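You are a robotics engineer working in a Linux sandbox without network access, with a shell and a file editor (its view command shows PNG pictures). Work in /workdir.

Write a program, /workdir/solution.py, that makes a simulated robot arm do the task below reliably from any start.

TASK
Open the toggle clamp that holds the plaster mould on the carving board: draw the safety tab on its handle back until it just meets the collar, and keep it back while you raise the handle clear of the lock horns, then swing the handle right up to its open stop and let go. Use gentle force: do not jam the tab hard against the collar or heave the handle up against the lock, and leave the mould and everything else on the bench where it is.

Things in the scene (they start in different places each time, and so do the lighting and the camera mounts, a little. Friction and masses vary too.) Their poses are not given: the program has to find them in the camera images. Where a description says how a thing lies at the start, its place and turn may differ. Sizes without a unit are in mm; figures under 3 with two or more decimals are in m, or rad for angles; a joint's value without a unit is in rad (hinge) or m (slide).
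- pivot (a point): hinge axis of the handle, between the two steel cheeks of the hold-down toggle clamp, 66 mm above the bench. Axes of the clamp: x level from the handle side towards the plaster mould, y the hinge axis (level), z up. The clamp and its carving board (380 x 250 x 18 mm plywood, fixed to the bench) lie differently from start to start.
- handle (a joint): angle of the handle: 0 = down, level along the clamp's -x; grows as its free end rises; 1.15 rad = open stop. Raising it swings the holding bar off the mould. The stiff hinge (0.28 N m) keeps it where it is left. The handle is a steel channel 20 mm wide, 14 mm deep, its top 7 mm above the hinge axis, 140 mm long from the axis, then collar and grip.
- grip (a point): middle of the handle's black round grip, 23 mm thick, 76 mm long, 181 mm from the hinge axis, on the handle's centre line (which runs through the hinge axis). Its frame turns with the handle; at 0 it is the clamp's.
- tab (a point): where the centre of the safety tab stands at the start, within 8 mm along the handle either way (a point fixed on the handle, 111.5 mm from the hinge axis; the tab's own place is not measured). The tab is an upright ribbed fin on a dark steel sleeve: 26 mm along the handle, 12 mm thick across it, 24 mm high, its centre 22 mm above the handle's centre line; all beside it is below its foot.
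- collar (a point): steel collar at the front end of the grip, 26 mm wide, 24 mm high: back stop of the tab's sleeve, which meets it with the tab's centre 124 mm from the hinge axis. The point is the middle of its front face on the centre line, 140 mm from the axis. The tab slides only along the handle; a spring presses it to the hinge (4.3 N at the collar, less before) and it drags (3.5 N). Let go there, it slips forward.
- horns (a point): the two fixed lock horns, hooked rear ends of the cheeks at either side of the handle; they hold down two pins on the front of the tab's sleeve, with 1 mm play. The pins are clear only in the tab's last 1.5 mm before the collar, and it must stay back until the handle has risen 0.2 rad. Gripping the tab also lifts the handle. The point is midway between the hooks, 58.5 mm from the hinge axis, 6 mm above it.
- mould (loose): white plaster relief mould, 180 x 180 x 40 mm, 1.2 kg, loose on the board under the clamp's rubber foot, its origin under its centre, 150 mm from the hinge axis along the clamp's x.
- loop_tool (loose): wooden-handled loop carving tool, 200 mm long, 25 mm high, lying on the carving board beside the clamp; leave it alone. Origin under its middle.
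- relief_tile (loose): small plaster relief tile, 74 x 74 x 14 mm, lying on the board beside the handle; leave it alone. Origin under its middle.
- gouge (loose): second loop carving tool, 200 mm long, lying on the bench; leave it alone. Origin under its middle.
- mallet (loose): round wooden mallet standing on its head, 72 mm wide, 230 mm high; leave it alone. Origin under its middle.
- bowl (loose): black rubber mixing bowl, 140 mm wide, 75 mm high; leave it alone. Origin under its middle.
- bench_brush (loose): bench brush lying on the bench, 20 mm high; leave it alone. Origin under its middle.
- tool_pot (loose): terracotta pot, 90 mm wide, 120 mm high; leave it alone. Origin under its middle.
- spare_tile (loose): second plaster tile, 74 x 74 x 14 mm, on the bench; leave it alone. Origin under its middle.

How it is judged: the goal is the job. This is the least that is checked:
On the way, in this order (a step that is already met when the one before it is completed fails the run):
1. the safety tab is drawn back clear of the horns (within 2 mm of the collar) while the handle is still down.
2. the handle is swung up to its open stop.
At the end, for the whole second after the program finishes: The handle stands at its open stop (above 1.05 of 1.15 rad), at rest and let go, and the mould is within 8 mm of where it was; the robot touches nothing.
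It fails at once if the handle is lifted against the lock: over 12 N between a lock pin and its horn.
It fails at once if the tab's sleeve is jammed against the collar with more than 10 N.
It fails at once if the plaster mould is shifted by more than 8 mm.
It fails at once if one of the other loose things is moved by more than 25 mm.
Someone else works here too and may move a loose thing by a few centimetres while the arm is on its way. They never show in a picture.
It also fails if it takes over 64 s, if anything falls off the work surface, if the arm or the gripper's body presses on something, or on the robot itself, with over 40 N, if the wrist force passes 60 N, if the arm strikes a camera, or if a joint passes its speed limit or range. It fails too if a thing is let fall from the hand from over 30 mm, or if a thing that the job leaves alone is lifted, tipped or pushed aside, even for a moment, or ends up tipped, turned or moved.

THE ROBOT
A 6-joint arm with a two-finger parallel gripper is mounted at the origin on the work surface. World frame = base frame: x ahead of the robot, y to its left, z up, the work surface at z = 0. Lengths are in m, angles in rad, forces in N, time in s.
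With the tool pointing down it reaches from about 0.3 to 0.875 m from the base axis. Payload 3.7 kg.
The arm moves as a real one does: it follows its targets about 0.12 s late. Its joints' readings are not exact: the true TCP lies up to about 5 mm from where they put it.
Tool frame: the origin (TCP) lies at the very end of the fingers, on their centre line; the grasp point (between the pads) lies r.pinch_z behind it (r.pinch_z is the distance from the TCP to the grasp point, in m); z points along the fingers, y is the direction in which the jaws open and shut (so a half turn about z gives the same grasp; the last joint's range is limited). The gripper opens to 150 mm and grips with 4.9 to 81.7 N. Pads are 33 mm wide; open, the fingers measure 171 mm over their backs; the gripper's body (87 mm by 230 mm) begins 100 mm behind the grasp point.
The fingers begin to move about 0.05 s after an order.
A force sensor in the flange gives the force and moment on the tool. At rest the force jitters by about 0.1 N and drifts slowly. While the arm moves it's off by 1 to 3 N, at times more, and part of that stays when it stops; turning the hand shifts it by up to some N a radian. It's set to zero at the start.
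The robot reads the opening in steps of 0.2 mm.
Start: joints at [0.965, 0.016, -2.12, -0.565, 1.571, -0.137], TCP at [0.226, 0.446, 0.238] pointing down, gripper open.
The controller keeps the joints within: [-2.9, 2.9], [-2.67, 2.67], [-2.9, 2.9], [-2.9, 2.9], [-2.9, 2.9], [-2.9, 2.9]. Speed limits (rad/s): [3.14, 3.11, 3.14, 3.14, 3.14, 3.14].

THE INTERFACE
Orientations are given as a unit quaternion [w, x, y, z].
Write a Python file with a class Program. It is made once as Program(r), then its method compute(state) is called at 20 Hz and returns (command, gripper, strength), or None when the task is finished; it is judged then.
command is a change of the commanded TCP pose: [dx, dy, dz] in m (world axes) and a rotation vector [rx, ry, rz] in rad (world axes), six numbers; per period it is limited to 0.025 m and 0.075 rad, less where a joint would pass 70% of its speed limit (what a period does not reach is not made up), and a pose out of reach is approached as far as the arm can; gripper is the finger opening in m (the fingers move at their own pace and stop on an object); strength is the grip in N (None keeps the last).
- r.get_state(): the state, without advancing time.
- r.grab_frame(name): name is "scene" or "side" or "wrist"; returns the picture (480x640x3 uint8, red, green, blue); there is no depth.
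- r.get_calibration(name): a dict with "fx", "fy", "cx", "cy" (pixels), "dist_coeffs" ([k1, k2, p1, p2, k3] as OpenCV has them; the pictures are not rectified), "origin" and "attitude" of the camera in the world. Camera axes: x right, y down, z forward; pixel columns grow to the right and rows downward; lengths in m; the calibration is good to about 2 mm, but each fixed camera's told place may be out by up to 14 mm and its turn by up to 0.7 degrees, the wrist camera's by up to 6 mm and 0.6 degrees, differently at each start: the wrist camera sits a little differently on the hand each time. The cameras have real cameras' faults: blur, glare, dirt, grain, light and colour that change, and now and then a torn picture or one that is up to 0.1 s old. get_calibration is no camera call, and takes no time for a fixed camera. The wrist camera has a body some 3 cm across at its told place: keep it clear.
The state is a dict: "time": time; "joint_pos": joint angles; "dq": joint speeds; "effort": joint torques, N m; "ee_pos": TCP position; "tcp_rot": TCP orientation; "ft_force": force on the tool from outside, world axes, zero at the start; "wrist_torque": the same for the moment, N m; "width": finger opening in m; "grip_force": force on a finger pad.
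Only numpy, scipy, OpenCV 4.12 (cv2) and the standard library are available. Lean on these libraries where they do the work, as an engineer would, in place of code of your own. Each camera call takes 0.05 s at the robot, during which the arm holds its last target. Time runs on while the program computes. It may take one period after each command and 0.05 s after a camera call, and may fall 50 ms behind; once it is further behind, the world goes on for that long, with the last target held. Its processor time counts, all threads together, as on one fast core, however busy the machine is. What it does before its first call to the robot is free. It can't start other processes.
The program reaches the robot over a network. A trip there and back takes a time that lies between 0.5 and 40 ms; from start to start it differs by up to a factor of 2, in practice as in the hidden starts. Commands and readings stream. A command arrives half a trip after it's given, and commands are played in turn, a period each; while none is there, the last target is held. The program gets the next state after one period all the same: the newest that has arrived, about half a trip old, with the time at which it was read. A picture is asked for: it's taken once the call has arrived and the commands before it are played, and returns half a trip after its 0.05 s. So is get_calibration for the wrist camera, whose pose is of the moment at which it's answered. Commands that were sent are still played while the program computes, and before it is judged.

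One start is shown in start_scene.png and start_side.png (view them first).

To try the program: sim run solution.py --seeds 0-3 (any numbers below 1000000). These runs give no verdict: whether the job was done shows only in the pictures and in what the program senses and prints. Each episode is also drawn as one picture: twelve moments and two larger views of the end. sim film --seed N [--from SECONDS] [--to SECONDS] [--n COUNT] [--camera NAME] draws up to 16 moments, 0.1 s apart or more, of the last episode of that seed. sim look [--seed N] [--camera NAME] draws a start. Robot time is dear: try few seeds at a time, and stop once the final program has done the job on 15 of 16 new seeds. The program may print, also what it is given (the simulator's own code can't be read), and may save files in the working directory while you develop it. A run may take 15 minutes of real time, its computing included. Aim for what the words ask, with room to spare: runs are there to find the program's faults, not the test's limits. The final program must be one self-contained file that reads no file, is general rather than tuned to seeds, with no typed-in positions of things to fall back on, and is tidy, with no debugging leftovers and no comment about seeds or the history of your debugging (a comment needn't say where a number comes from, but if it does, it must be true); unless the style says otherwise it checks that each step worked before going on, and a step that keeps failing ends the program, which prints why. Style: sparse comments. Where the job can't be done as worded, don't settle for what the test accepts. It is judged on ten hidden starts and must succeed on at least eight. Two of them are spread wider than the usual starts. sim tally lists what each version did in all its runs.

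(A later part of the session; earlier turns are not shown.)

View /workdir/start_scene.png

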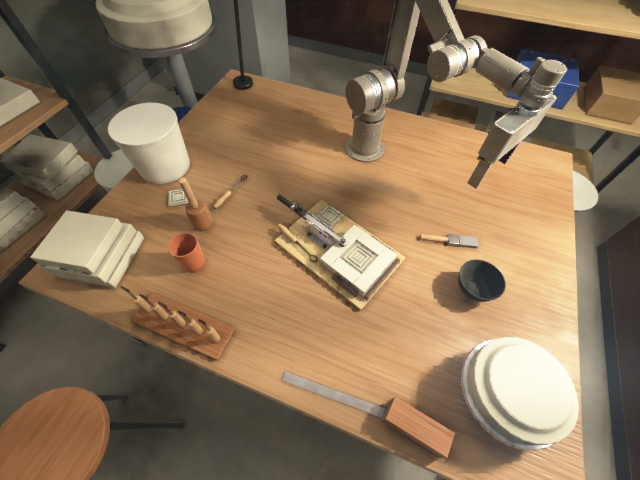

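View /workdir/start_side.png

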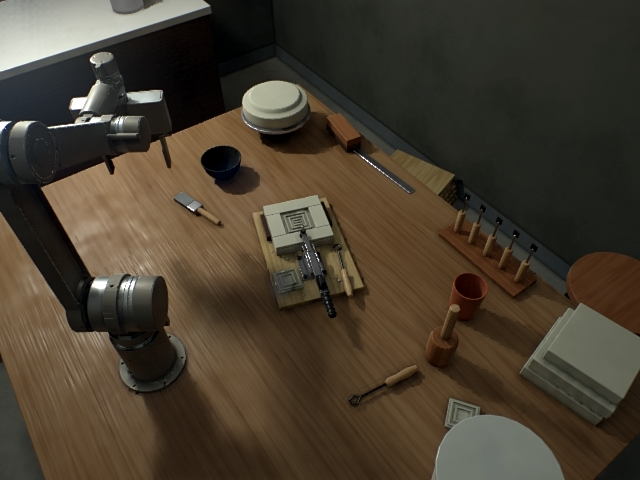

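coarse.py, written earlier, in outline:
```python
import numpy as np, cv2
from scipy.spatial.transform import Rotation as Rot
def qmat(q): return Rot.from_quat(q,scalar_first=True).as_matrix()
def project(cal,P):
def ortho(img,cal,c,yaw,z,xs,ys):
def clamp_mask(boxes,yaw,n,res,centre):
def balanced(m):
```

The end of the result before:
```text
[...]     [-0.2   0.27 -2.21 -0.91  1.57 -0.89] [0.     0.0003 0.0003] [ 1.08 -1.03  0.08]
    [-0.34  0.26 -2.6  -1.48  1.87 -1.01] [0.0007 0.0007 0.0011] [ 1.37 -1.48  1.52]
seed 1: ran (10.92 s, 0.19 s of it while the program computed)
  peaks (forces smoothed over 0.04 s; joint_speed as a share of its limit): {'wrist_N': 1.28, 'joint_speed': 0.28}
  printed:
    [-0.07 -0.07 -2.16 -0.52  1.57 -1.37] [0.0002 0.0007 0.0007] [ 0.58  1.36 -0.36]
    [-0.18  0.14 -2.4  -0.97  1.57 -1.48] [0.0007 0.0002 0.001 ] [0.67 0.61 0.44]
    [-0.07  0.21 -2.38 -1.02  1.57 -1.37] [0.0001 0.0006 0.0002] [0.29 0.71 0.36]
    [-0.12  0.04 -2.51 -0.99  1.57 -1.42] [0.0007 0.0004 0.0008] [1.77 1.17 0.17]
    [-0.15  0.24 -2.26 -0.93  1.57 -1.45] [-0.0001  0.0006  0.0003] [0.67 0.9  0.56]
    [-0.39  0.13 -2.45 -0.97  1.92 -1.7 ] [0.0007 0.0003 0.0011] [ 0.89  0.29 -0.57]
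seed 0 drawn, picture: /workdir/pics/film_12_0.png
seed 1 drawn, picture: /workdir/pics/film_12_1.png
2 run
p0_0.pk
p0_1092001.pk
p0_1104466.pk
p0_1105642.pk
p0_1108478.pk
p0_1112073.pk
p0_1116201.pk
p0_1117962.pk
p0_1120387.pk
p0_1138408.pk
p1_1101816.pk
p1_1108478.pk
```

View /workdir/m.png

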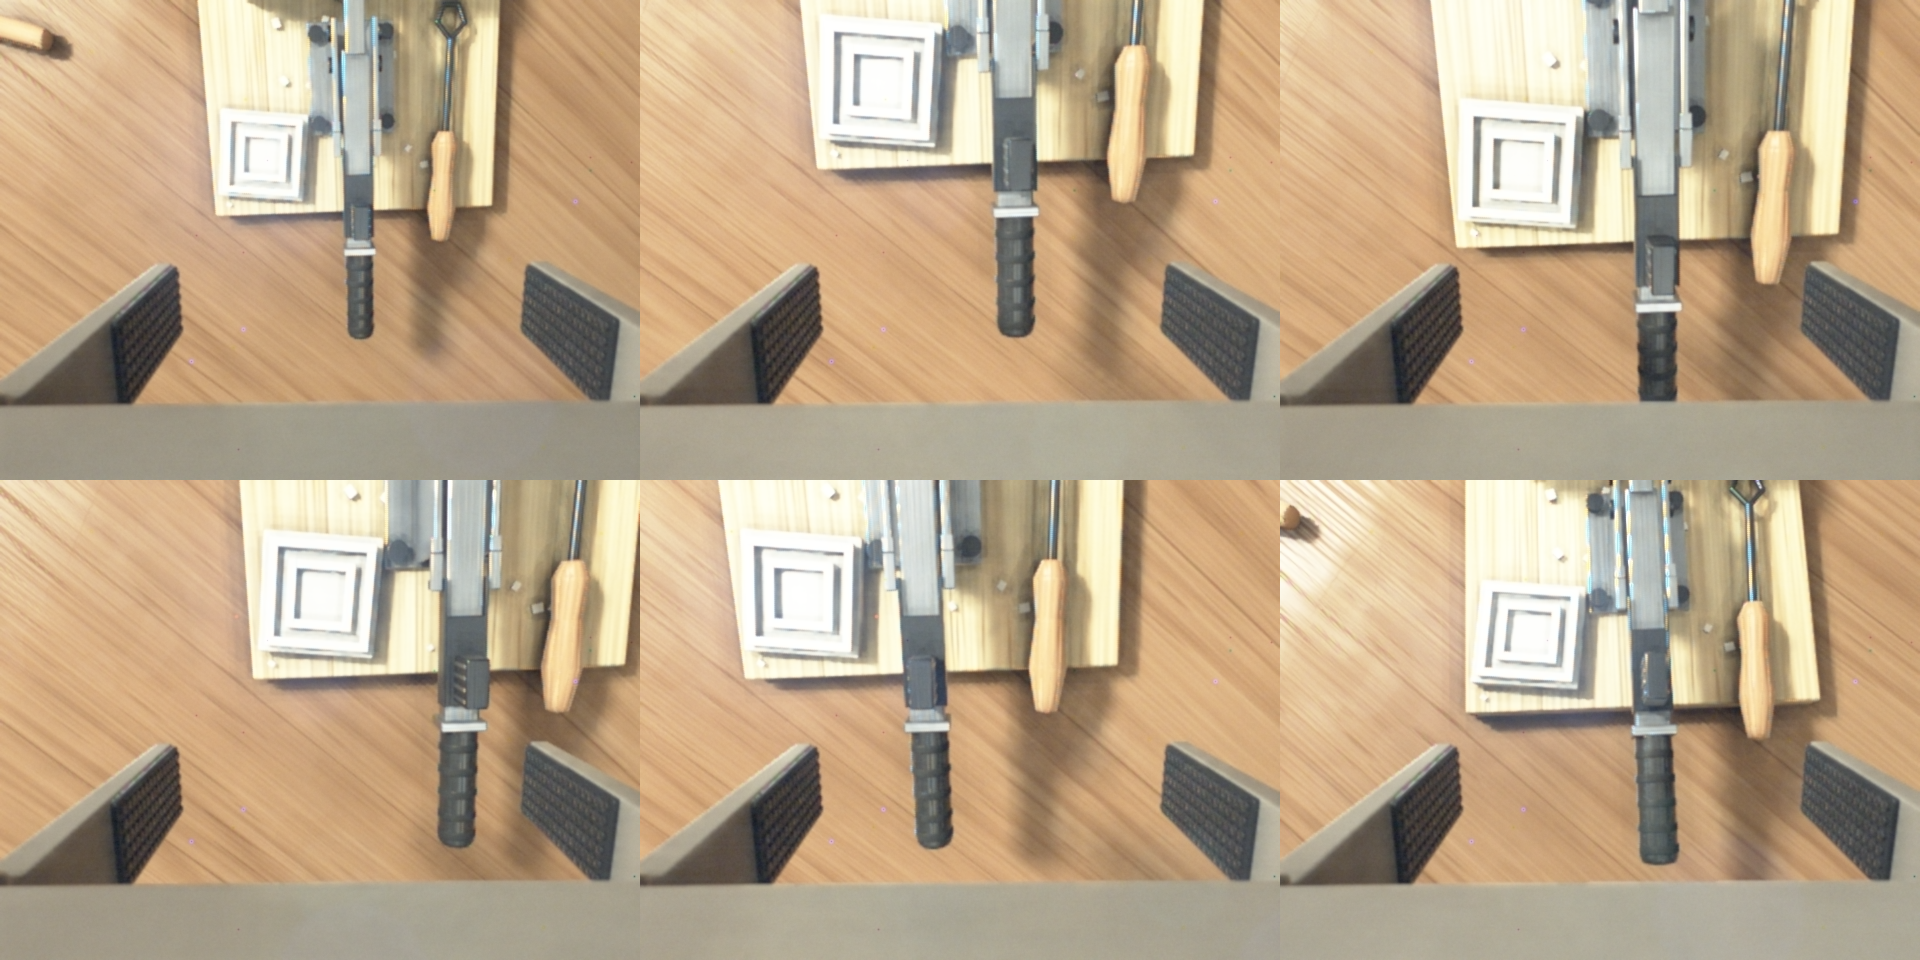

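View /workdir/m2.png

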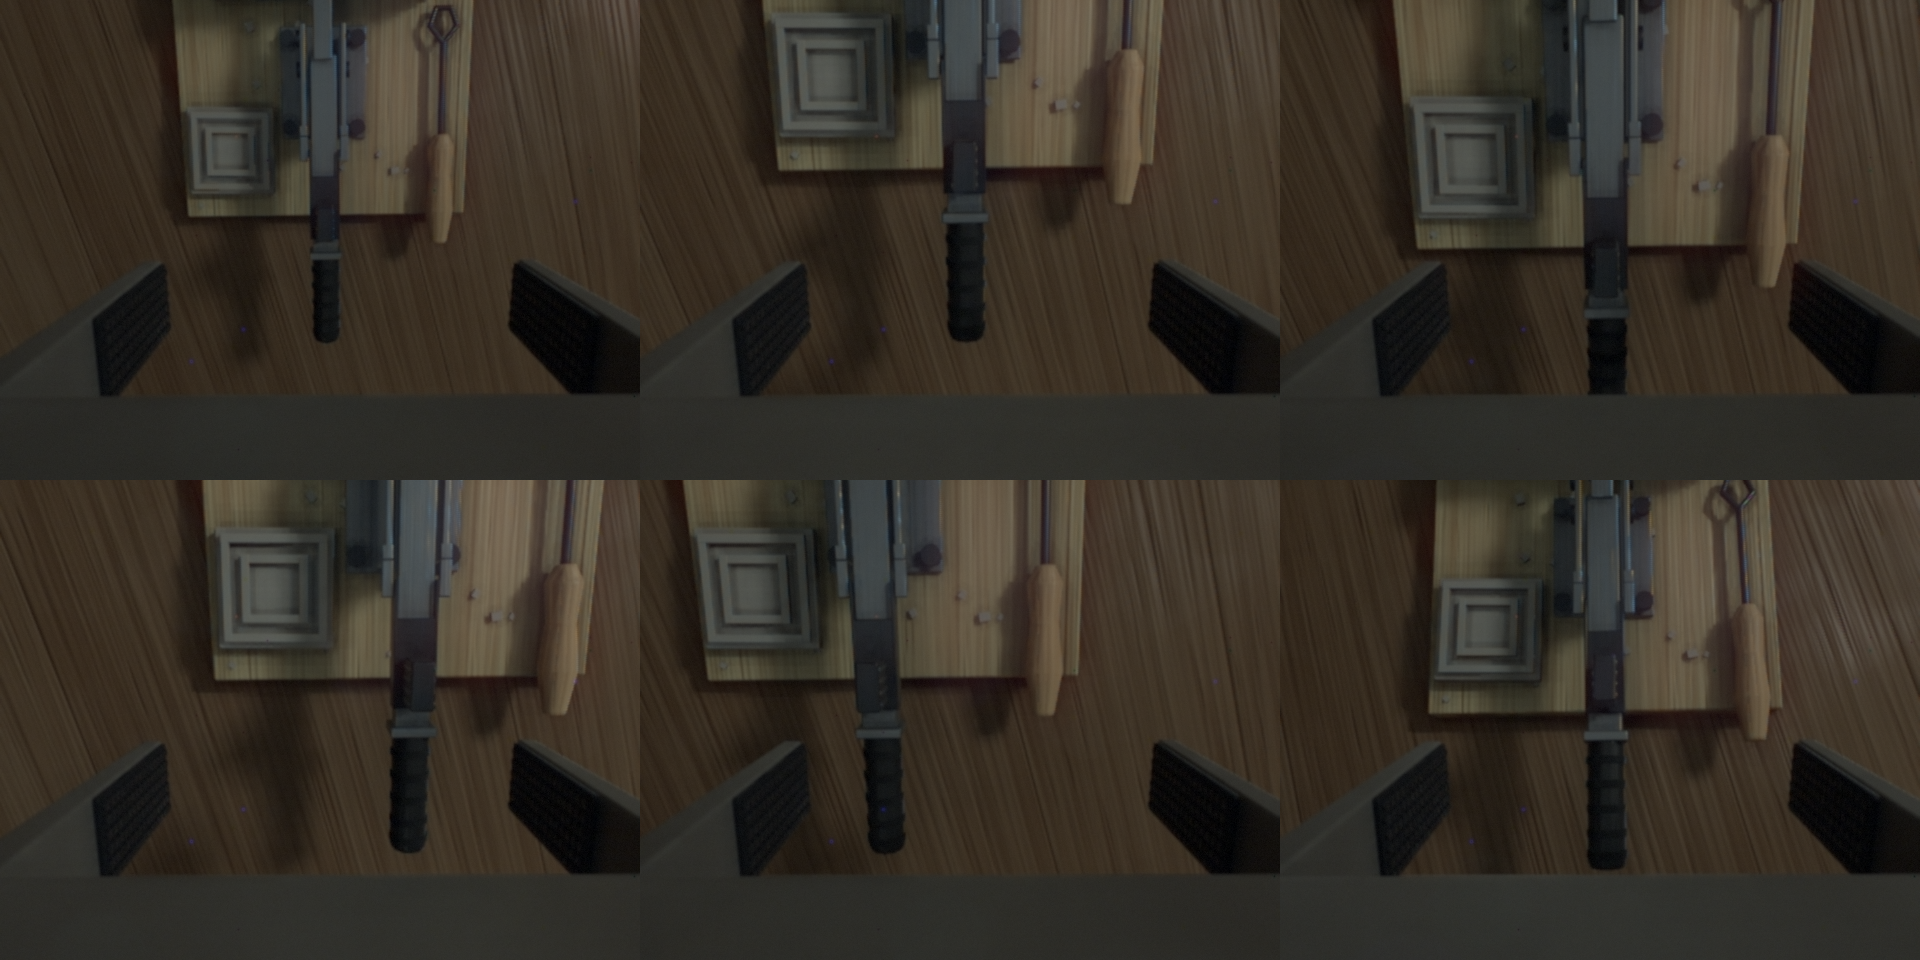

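```bash
cd /workdir; cat > t4.py <<'E'
from coarse import *
import pickle,glob
np.set_printoptions(precision=4,suppress=True)
T=[];F=[]
for f in sorted(glob.glob('d/p1*')):
    d=pickle.load(open(f,'rb'));b=d['b']
    for k in (0,1,2,3,5):
        img,cal,st=d['w'][k]
        img=np.clip(img*(140/img.mean()),0,255).astype(np.uint8)
        o=ortho(img,cal,b[1:3],b[3],.075,np.arange(-.24,.02,.0003),np.arange(.035,-.035,-.00035))[...,::-1].copy()
        for x in range(0,260,10): o[:(12 if x%50!=40 else 30),int(x/.3)]=(0,0,255)
        o[100,::6]=(0,0,255)
        T.append(o)
    R=qmat(st['tcp_rot']);print(R.T@(cal['origin']-st['ee_pos']),R.T@qmat(cal['attitude']),cal['fx'],cal['cx'])
    big=cv2.resize(img[...,::-1],None,fx=3,fy=3,interpolation=cv2.INTER_CUBIC)
    P=np.array([[x,y,z] for x in(-.0165,.0165) for y in(-.075,.075) for z in(0,-.023)])@R.T+st['ee_pos']
    for u,v in zip(*project(cal,P)): cv2.circle(big,(int(u*3+1),int(v*3+1)),3,(0,0,255),-1)
    F.append(big[720:1260])
cv2.imwrite('m.png',np.hstack([np.vstack(T[:5]),np.vstack(T[5:])]));cv2.imwrite('m2.png',np.vstack(F))
E
python3 t4.py
```

View /workdir/m.png

View /workdir/m2.png

```text
[ 0.0695 -0.011  -0.207 ] [[ 0.0009 -0.9768 -0.2139]
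 [ 1.      0.0009  0.    ]
 [ 0.0002 -0.2139  0.9768]] 487.64666666666665 324.0133333333333
[ 0.0696 -0.0112 -0.207 ] [[ 0.0011 -0.9769 -0.2139]
 [ 1.      0.0012 -0.0001]
 [ 0.0003 -0.2139  0.9769]] 487.64666666666665 324.0133333333333
```

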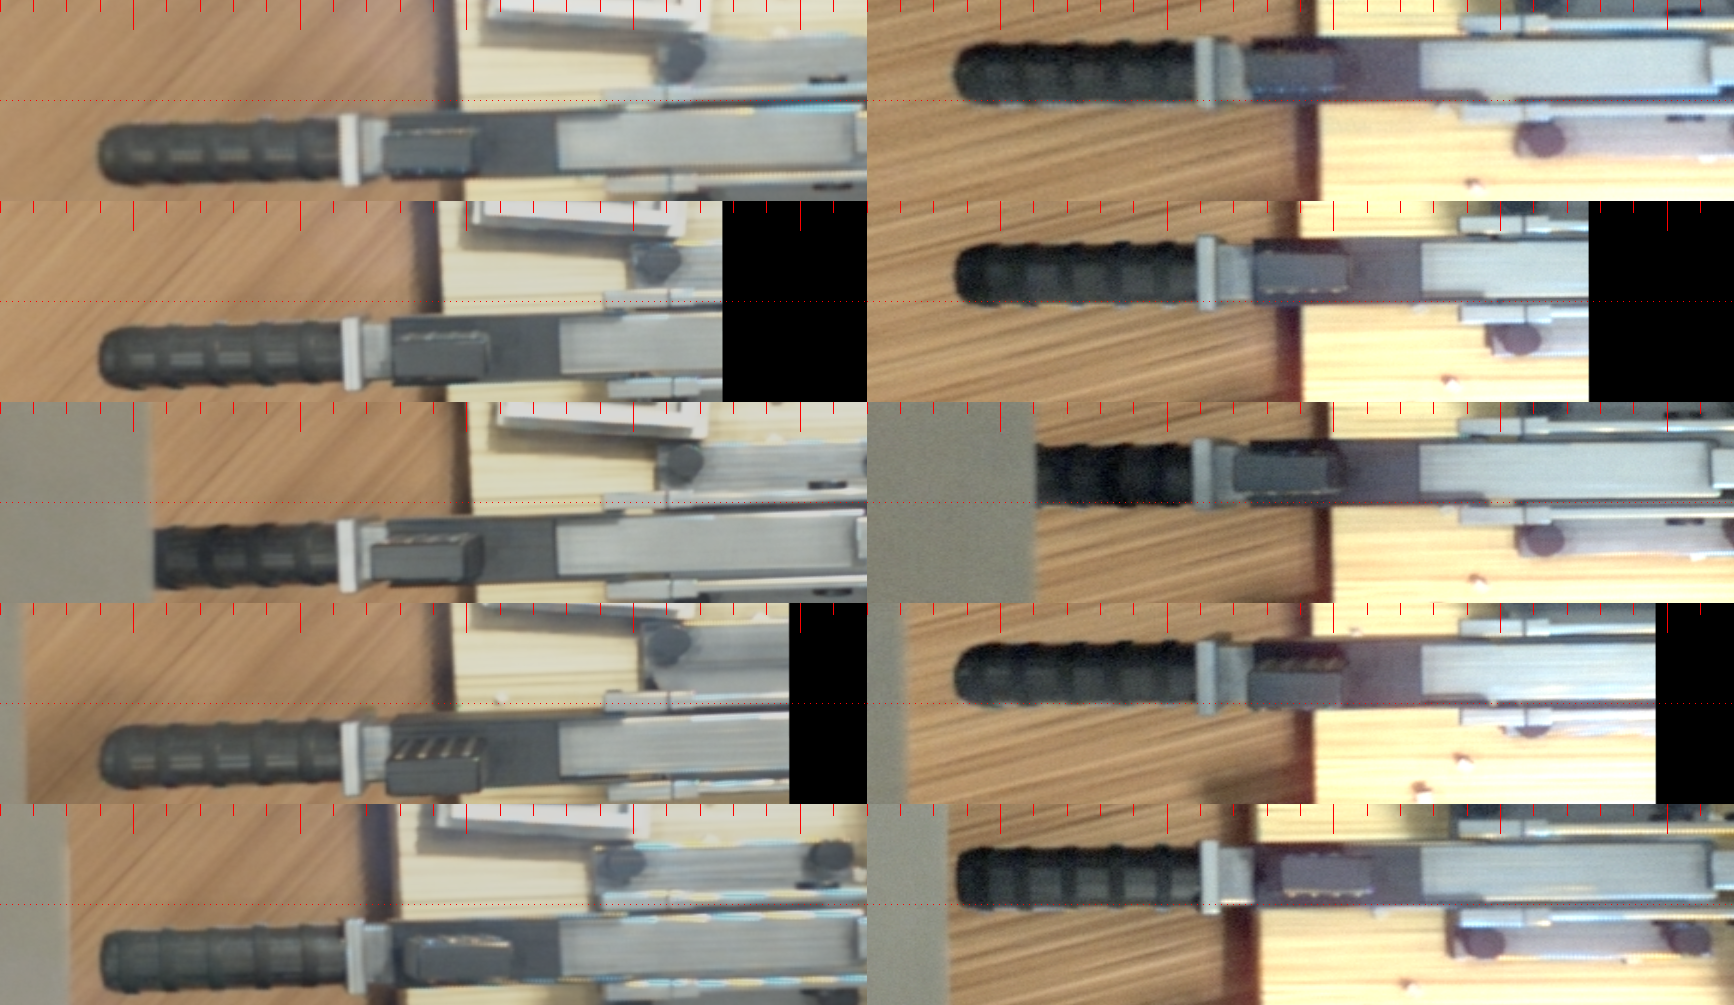

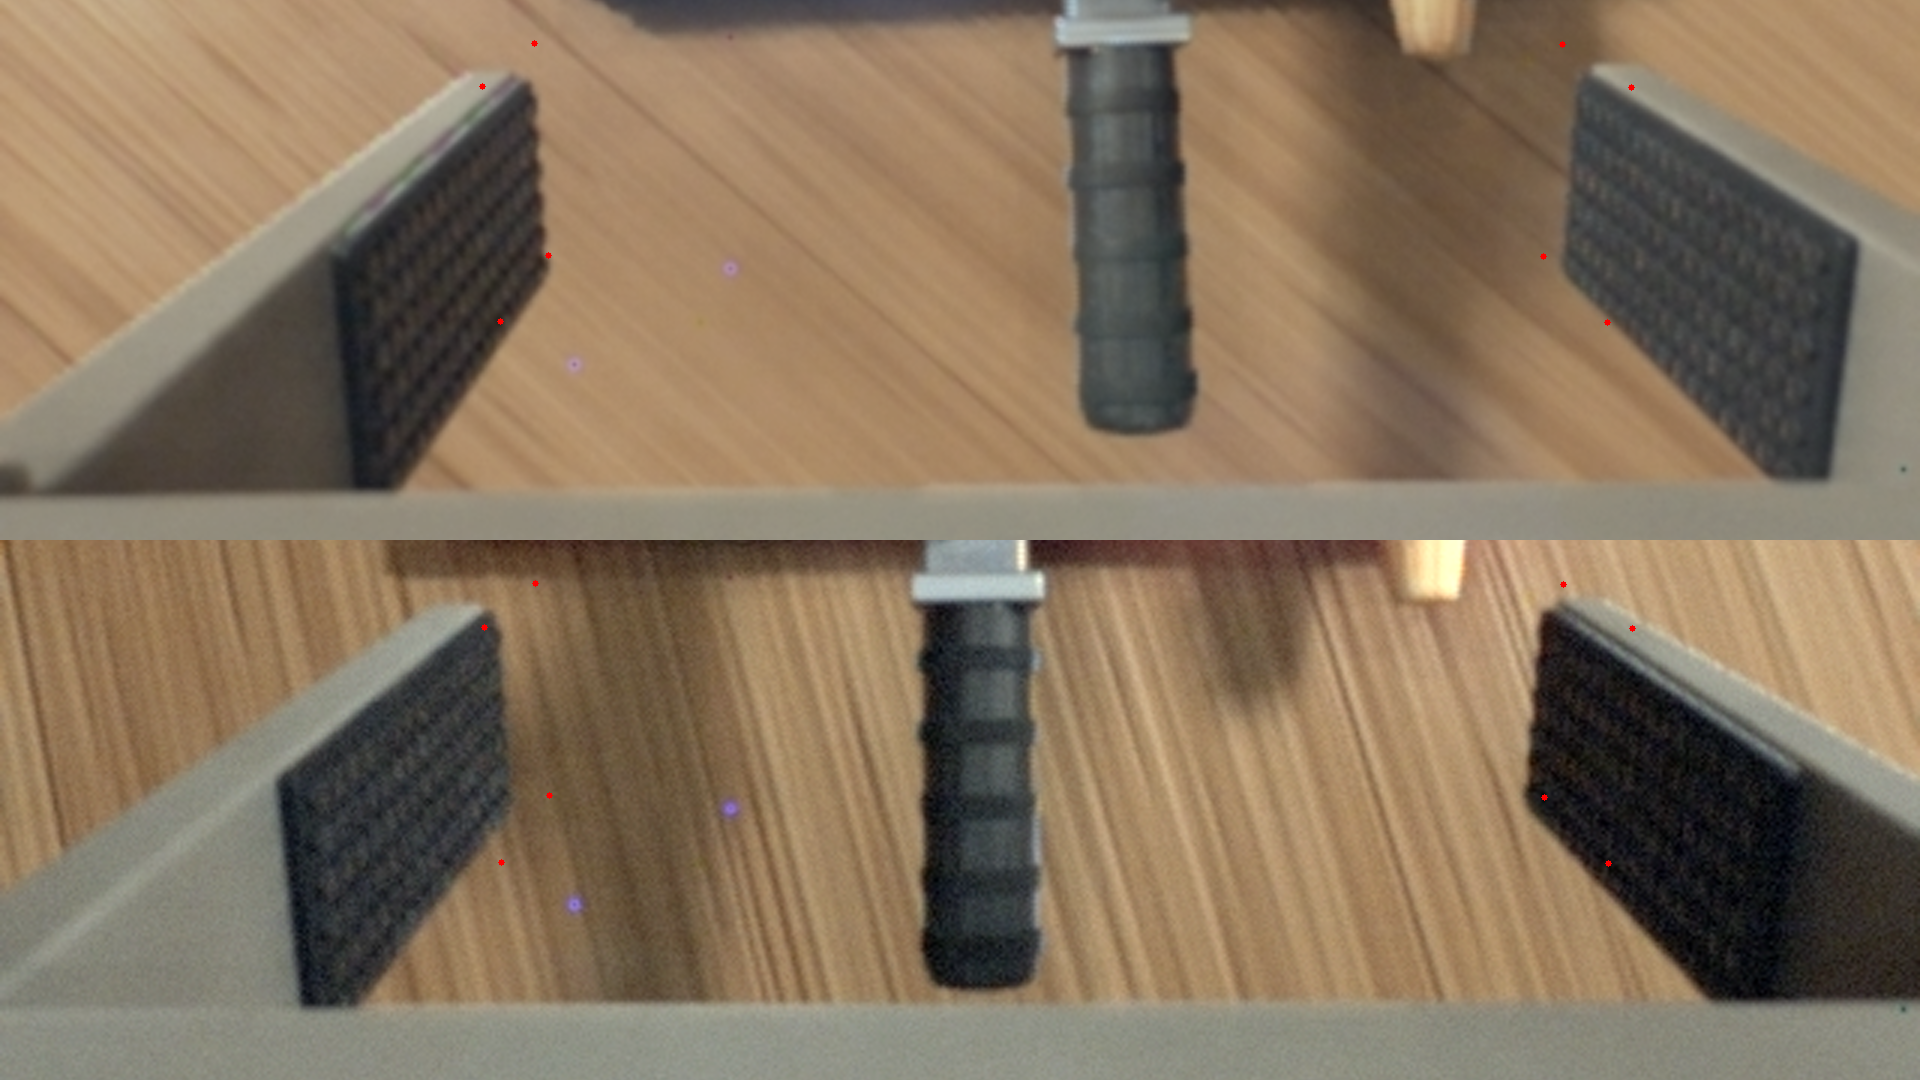

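```bash
cd /workdir; cat > fine.py <<'E'
from coarse import *
def strips(boxes,xs,ys):
    m=np.zeros((len(ys),len(xs)),np.float32)
    for x0,x1,y0,y1,v in boxes:
        m[np.ix_((abs(ys)>=y0)&(abs(ys)<y1),(xs>=x0)&(xs<x1))]=v
    return m
def fine(img,cal,c,yaw,span=.035,turn=.14):
    res=.0005
    L=np.log(img[...,0].astype(np.float32)+8)
    tx=np.arange(-.228,-.085,res)+res/2;ty=np.arange(-.018,.018,res)+res/2
    T=strips([(-.213,-.148,.0115,.0155,1),(-.213,-.148,.0075,.0115,-1),(-.120,-.090,.0115,.0155,1),(-.120,-.090,.0075,.0115,-1),
      (-.223,-.219,0,.008,2),(-.219,-.215,0,.008,-2),(-.148,-.144,0,.010,-3),(-.144,-.140,0,.010,3)],tx,ty)
    T/=T[T>0].sum()
    n=int(span/res);xs=tx[0]+res*np.arange(-n,len(tx)+n);ys=ty[0]+res*np.arange(-n,len(ty)+n)
    mid=c-.14*np.array([np.cos(yaw),np.sin(yaw)]);best=(-9,)
    for a in yaw+np.arange(-turn,turn+1e-6,turn/10):
        ex=np.array([np.cos(a),np.sin(a)]);ey=np.array([-ex[1],ex[0]]);o=mid+.14*ex
        s=cv2.matchTemplate(ortho(L,cal,o,a,.072,xs,ys),T,cv2.TM_CCORR)
        _,v,_,(i,j)=cv2.minMaxLoc(s)
        if v>best[0]: best=(v,o+res*((i-n)*ex+(j-n)*ey),a)
    return best
E
cat > t5.py <<'E'
from fine import *
import pickle,glob,time
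import matplotlib
E
cat > t5.py <<'E'
from fine import *
import pickle,glob,time
np.set_printoptions(precision=4,suppress=True)
for f in sorted(glob.glob('d/p1*')):
    d=pickle.load(open(f,'rb'));b=d['b']
    for k in (0,1,3,4,5):
        img,cal,st=d['w'][k];t=time.process_time()
        v,c,a=fine(img,cal,b[1:3],b[3]);v,c,a=fine(img,cal,c,a,.004,.03)
        xs=np.arange(-.235,-.05,.00025)
        p=ortho(np.log(img.mean(2).astype(np.float32)+8),cal,c,a,.075,xs,np.arange(-.008,.008,.0005)).mean(0)
        from scipy.ndimage import gaussian_filter1d as G
        from scipy.signal import find_peaks
        g=G(p,3,order=1)*20
        pk,_=find_peaks(abs(g),height=.4)
        print(round(v,2),c,round(a,4),round(time.process_time()-t,2),[(round(float(xs[i]*1e3),1),round(float(g[i]),1)) for i in pk])
E
python3 t5.py
```

```text
0.6 [0.6144 0.0868] 0.7264 0.63 [(-215.5, -0.9), (-143.2, 1.7), (-138.0, -0.8), (-130.5, -0.7), (-77.7, 1.0)]
0.68 [0.6168 0.0864] 0.7234 0.27 [(-216.7, -1.3), (-144.0, 2.0), (-139.0, -0.9), (-129.7, -0.8), (-78.5, 1.1)]
0.59 [0.6164 0.0857] 0.7184 0.28 [(-216.0, -0.7), (-143.5, 2.0), (-138.5, -1.1), (-136.2, 0.5), (-129.5, -0.9), (-78.0, 1.2)]
0.68 [0.6133 0.0884] 0.7434 0.28 [(-216.5, -1.0), (-143.5, 1.8), (-138.5, -0.8), (-130.2, -0.9), (-77.7, 1.0)]
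0.69 [0.618  0.0874] 0.7234 0.27 [(-218.0, -1.4), (-144.2, 1.6), (-139.5, -0.5), (-130.5, -1.0), (-126.7, 0.6), (-80.0, 0.9)]
0.67 [0.4901 0.1455] 1.3204 0.28 [(-215.0, -1.2), (-143.5, 1.6), (-138.2, -0.7), (-128.7, -0.7), (-75.7, 0.8)]
0.75 [0.4911 0.1464] 1.3154 0.22 [(-216.2, -1.8), (-206.7, 0.5), (-144.0, 1.8), (-139.0, -0.7), (-127.7, -0.8), (-76.5, 1.0)]
0.74 [0.4934 0.1454] 1.3014 0.23 [(-216.0, -1.3), (-180.5, 0.4), (-144.0, 1.8), (-138.5, -0.8), (-128.7, -0.8), (-76.2, 0.8)]
0.72 [0.488  0.1461] 1.3324 0.25 [(-215.5, -1.4), (-143.5, 1.9), (-138.5, -1.0), (-128.2, -0.8), (-75.7, 1.0)]
0.79 [0.4925 0.1481] 1.3124 0.24 [(-218.0, -2.0), (-208.5, 0.6), (-196.2, 0.4), (-187.0, -0.4), (-182.2, 0.5), (-172.7, -0.4), (-168.0, 0.5), (-158.5, -0.4), (-153.7, 0.5), (-144.7, 2.0), (-140.0, -0.5), (-129.2, -1.4), (-120.2, 0.6), (-78.5, 0.9)]
```

```bash
cd /workdir; cat coarse.py > probe2.py; tail -n +2 fine.py >> probe2.py; sed -n '/^import pickle/,/def run/p' probe1.py >> probe2.py; cat >> probe2.py <<'E'
        r=s.r;d={n:(r.grab_frame(n),r.get_calibration(n)) for n in('scene','side')}
        b,_=coarse([d['scene'],d['side']]);c=b[1:3];yaw=b[3]
        d['b']=b;d['w']=[];d['m']={}
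        def mark(n): d['m'][n]=len(s.log)
        def P(x,y,z): return np.r_[c,0]+Rot.from_euler('z',yaw).apply([x,y,z])
        for k in range(2):
            yield from s.move(P(-.175,.011,.14),tool(yaw))
            yield from s.hold(.3)
            img,cal=r.grab_frame('wrist'),r.get_calibration('wrist');d['w'].append((img,cal,s.st))
            v,c,yaw=fine(img,cal,c,yaw,*[(.035,.14),(.006,.04)][k]);print(v,c,yaw)
        d['yaw']=yaw;d['c']=c
        A=Rot.from_euler('z',yaw).as_matrix()
        F=lambda:s.st['ft_force']@A
        s.w=0.;s.f=10
        yield from s.move(P(-.112,0,.112),tool(yaw));yield from s.hold(1.)
        d['w'].append((r.grab_frame('wrist'),r.get_calibration('wrist'),s.st))
        mark('touch');f0=F()
        while (F()-f0)[2]<3 and s.p[2]>.085: yield s.step(s.p-[0,0,.0003],s.R)
        top=s.st['ee_pos'][2];print('top',top,s.p[2]);yield from s.hold(.5)
        yield from s.move(s.p+[0,0,.005],s.R);s.w=.04;yield from s.hold(.5)
        mark('down')
        yield from s.move(P(-.112,0,top-.018),s.R);yield from s.hold(.5);f0=F()
        d['w'].append((r.grab_frame('wrist'),r.get_calibration('wrist'),s.st))
        mark('close');s.f=5
        for i in range(70):
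            s.w=max(0,s.w-.001)
            if i==50:s.f=25
            yield s.step(s.p+A[:,1]*np.clip((F()-f0)[1]*.00004,-.0005,.0005),s.R)
        d['w'].append((r.grab_frame('wrist'),r.get_calibration('wrist'),s.st))
        mark('draw');f0=F()
        for i in range(200):
            if (F()-f0)[0]>11.5:break
            yield s.step(s.p-A[:,0]*.0001,s.R)
        mark('held');yield from s.hold(1)
        d['w'].append((r.grab_frame('wrist'),r.get_calibration('wrist'),s.st))
        for i in range(30): yield s.step(s.p+A[:,0]*.0001,s.R)
        s.w=.04;yield from s.hold(1)
        d['w'].append((r.grab_frame('wrist'),r.get_calibration('wrist'),s.st))
        d['log']=s.log
        pickle.dump(d,open('d/p2_%d.pk'%int(d['scene'][1]['origin'][0]*1e6),'wb'))
E
sim run probe2.py --seeds 0-1; python3 -c "import matplotlib"
cat > plot.py <<'E'
import numpy as np,cv2
def panel(t,Y,title,marks={},W=1800,H=230):
    im=np.full((H,W,3),255,np.uint8);Y=np.array(Y);lo,hi=Y.min(),Y.max()+1e-9
    X=lambda a:(50+(a-t[0])/(t[-1]-t[0])*(W-60));y=lambda v:H-15-(v-lo)/(hi-lo)*(H-30)
    st=min([k for k in(.01,.1,.2,.5,1,2,5,10,20,50,100,200) if (hi-lo)/k<11])
    for v in np.arange(np.ceil(lo/st)*st,hi,st):
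        cv2.line(im,(50,int(y(v))),(W,int(y(v))),(220,)*3);cv2.putText(im,'%.4g'%v,(2,int(y(v))+4),0,.4,(0,0,0))
    for a in range(int(t[0])+1,int(t[-1])+1):
        cv2.line(im,(int(X(a)),0),(int(X(a)),H),(230,)*3);cv2.putText(im,str(a),(int(X(a)),H-2),0,.35,(0,0,0))
    for n,a in marks.items():
        cv2.line(im,(int(X(a)),0),(int(X(a)),H),(0,160,255));cv2.putText(im,n,(int(X(a)),24),0,.4,(0,100,200))
    for v,c in zip(Y,[(0,0,255),(0,160,0),(255,0,0),(0,0,0),(200,0,200),(200,200,0)]):
        cv2.polylines(im,[np.c_[X(t),y(v)].astype(np.int32)],False,c,1,cv2.LINE_AA)
    cv2.putText(im,title,(60,12),0,.5,(0,0,0));return im
E
cat > t6.py <<'E'
from plot import *
import pickle,glob
from scipy.spatial.transform import Rotation as Rot
T=[];I=[]
for f in sorted(glob.glob('d/p2*')):
    d=pickle.load(open(f,'rb'));A=Rot.from_euler('z',d['yaw']).as_matrix();L=d['log'];i0=d['m']['touch']-10
    t=np.array([s['time'] for s,_ in L]);mk={k:t[v] for k,v in d['m'].items()};L=L[i0:];t=t[i0:]
    F=np.array([s['ft_force'] for s,_ in L])@A;p=np.array([s['ee_pos'] for s,_ in L])@A*1e3;c=np.array([p for s,p in L])@A*1e3
    T+=[panel(t,F.T,'F',mk,H=300),panel(t,np.r_[(p-p[0]).T[:2],(c-p[0]).T[:2],[[min(s['width']*1e3,15) for s,_ in L]]],'p',mk,H=250),panel(t,(c-p).T.clip(-2,2),'err',mk,H=150)]
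    I.append(np.hstack([w[0][...,::-1] for w in d['w'][3:6]]))
cv2.imwrite('m.png',np.vstack(T));cv2.imwrite('m2.png',np.vstack(I))
E
python3 t6.py
```

View /workdir/m.png

View /workdir/m2.png

```text
seed 0: ran (25.03 s, 0.47 s of it while the program computed)
  peaks (forces smoothed over 0.04 s; joint_speed as a share of its limit): {'wrist_N': 18.73, 'joint_speed': 0.19}
  printed:
    0.679891049861908 [0.61808239 0.08531039] 0.7124073464102104
    0.6884641647338867 [0.61664529 0.08694963] 0.7244073464102103
    top 0.1028464003509905 0.10150000000000022
seed 1: ran (26.49 s, 0.26 s of it while the program computed)
  peaks (forces smoothed over 0.04 s; joint_speed as a share of its limit): {'wrist_N': 17.79, 'joint_speed': 0.23}
  printed:
    0.7518502473831177 [0.49164461 0.14682181] 1.312407346410211
    0.7401426434516907 [0.49266861 0.14654794] 1.308407346410211
    top 0.10252441327666947 0.10120000000000019
seed 0 drawn, picture: /workdir/pics/film_14_0.png
seed 1 drawn, picture: /workdir/pics/film_14_1.png
2 run
Traceback (most recent call last):
  File "<string>", line 1, in <module>
    import matplotlib
ModuleNotFoundError: No module named 'matplotlib'
```

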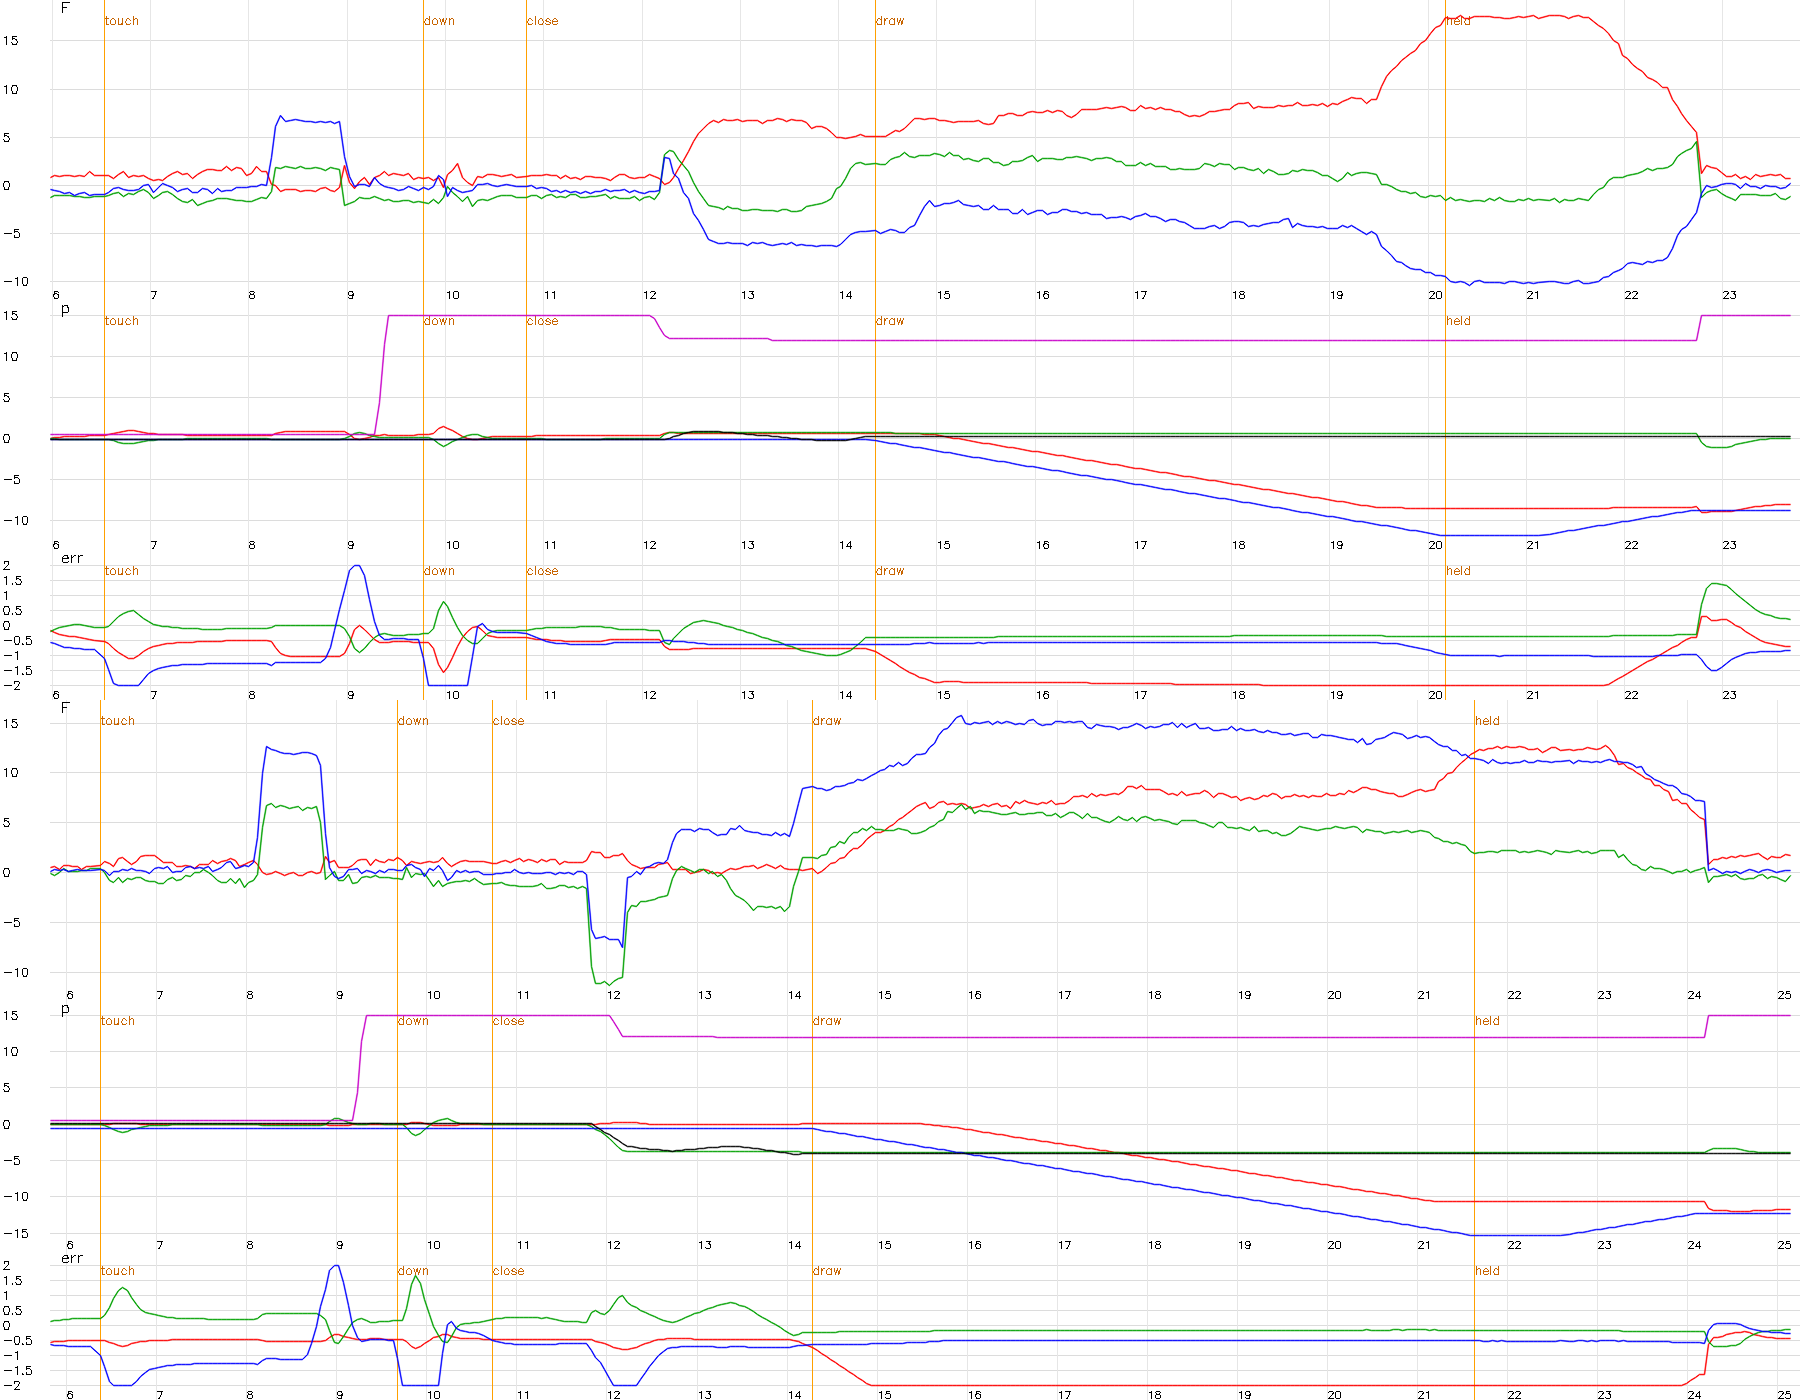

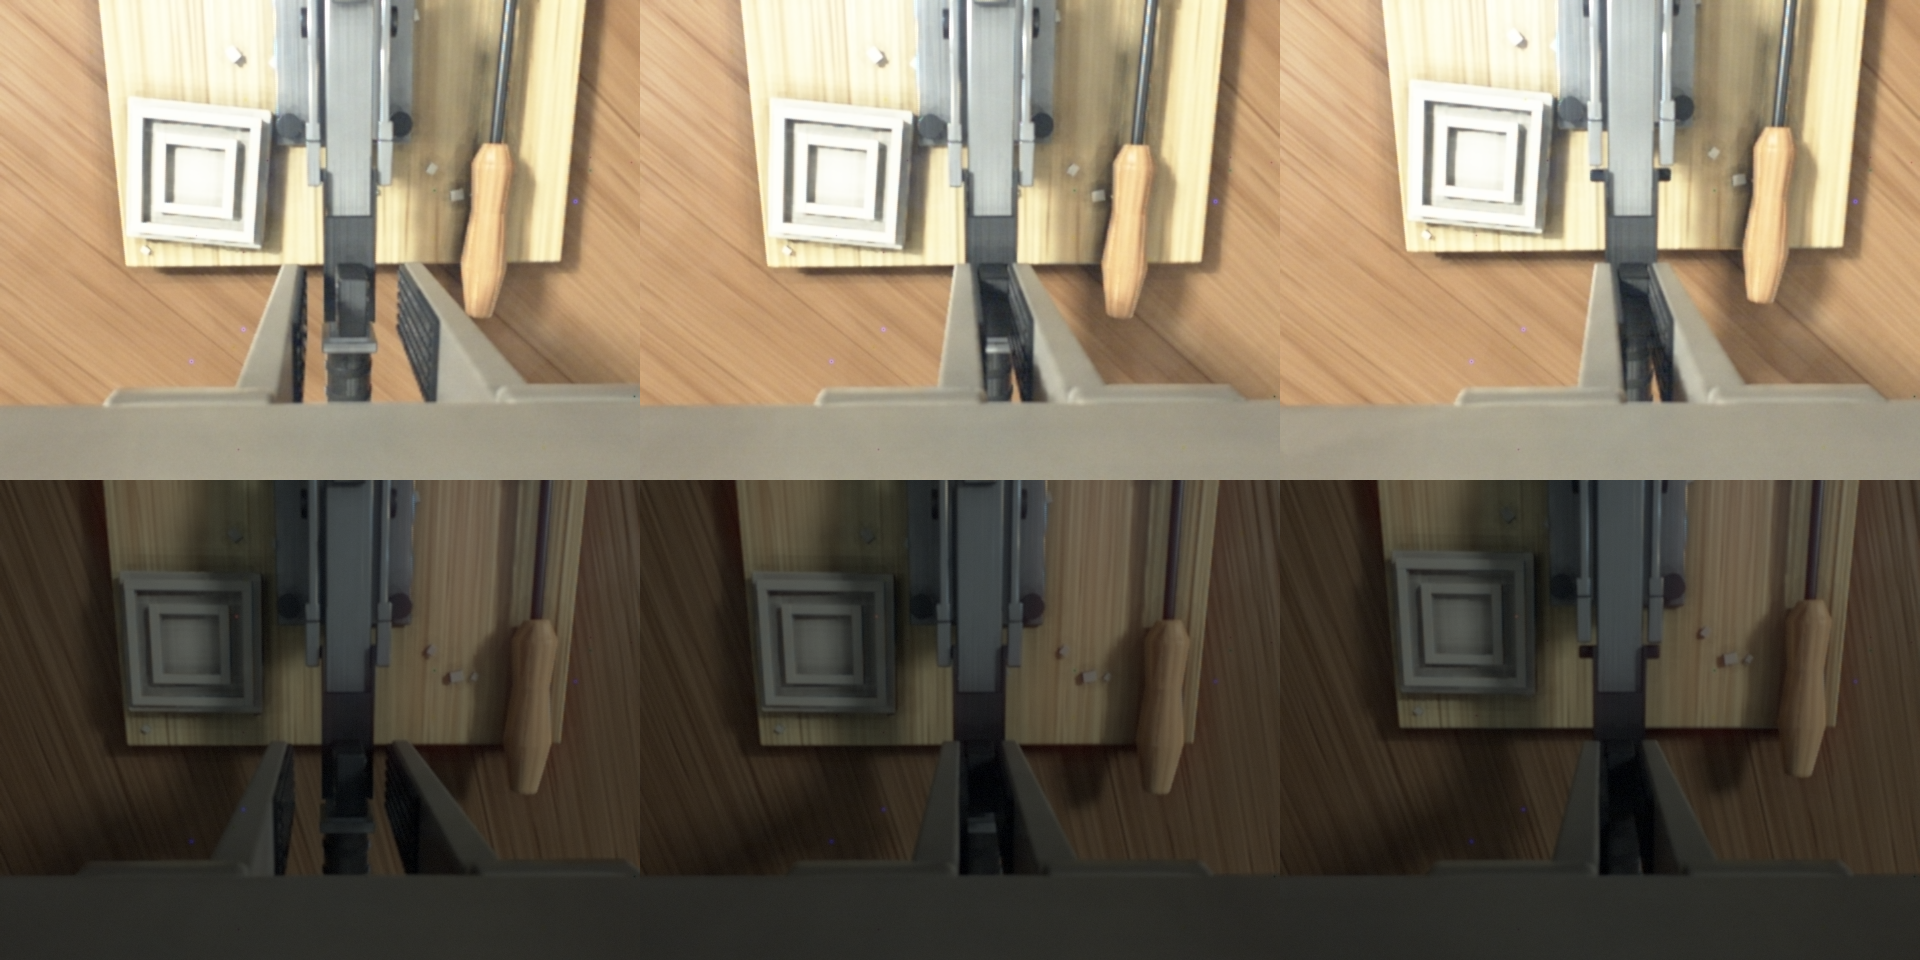

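```bash
cd /workdir; cat > kin.py <<'E'
import pickle,glob,numpy as np
from scipy.spatial.transform import Rotation as Rot
from scipy.optimize import least_squares
np.set_printoptions(precision=4,suppress=True,linewidth=160)
S=[s for f in glob.glob('d/p[12]*') for s,_ in pickle.load(open(f,'rb'))['log'][::5]]
q=np.array([s['joint_pos'] for s in S]);p=np.array([s['ee_pos'] for s in S]);R=Rot.from_quat([s['tcp_rot'] for s in S],scalar_first=True).as_matrix()
c,s=np.cos(q[:,0]),np.sin(q[:,0]);er=np.c_[c,s,0*c];et=np.c_[-s,c,0*c];ez=np.array([[0,0,1.]]*len(q))
def link(a): return er*np.sin(a)[:,None]+ez*np.cos(a)[:,None]
a2=q[:,1];a3=a2-q[:,2];a4=a3+q[:,3]
B=np.stack([ez,et,link(a2),link(a3),link(a4),R[:,:,2],er,link(a2+np.pi/2),link(a3+np.pi/2)],-1)
for n in(6,9):
  x,res,*_=np.linalg.lstsq(B[...,:n].reshape(-1,n),p.ravel());print(x,np.sqrt(res/len(q)))
E
python3 kin.py; cat > t7.py <<'E'
from plot import *
import pickle,glob
T=[]
for f in sorted(glob.glob('d/p2*')):
    d=pickle.load(open(f,'rb'));L=d['log'];i0=d['m']['touch']-10
    t=np.array([s['time'] for s,_ in L]);mk={k:t[v] for k,v in d['m'].items()};L=L[i0:];t=t[i0:]
    g=lambda k:np.array([s[k] for s,_ in L])
    q=g('joint_pos');e=g('effort')
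    T+=[panel(t,(e-e[0]).T,'effort',mk,H=350),panel(t,((q-q[d['m']['draw']-i0])*1e3).clip(-15,15).T,'q',mk,H=250),panel(t,[g('grip_force')],'gf',mk,H=100)]
cv2.imwrite('m.png',np.vstack(T))
E
python3 t7.py
```

View /workdir/m.png

```text
[0.2746 0.0682 0.4156 0.3268 0.2126 0.2768] [0.]
[ 0.2746  0.0682  0.4156  0.3268  0.2126  0.2768 -0.     -0.     -0.    ] [0.]
```

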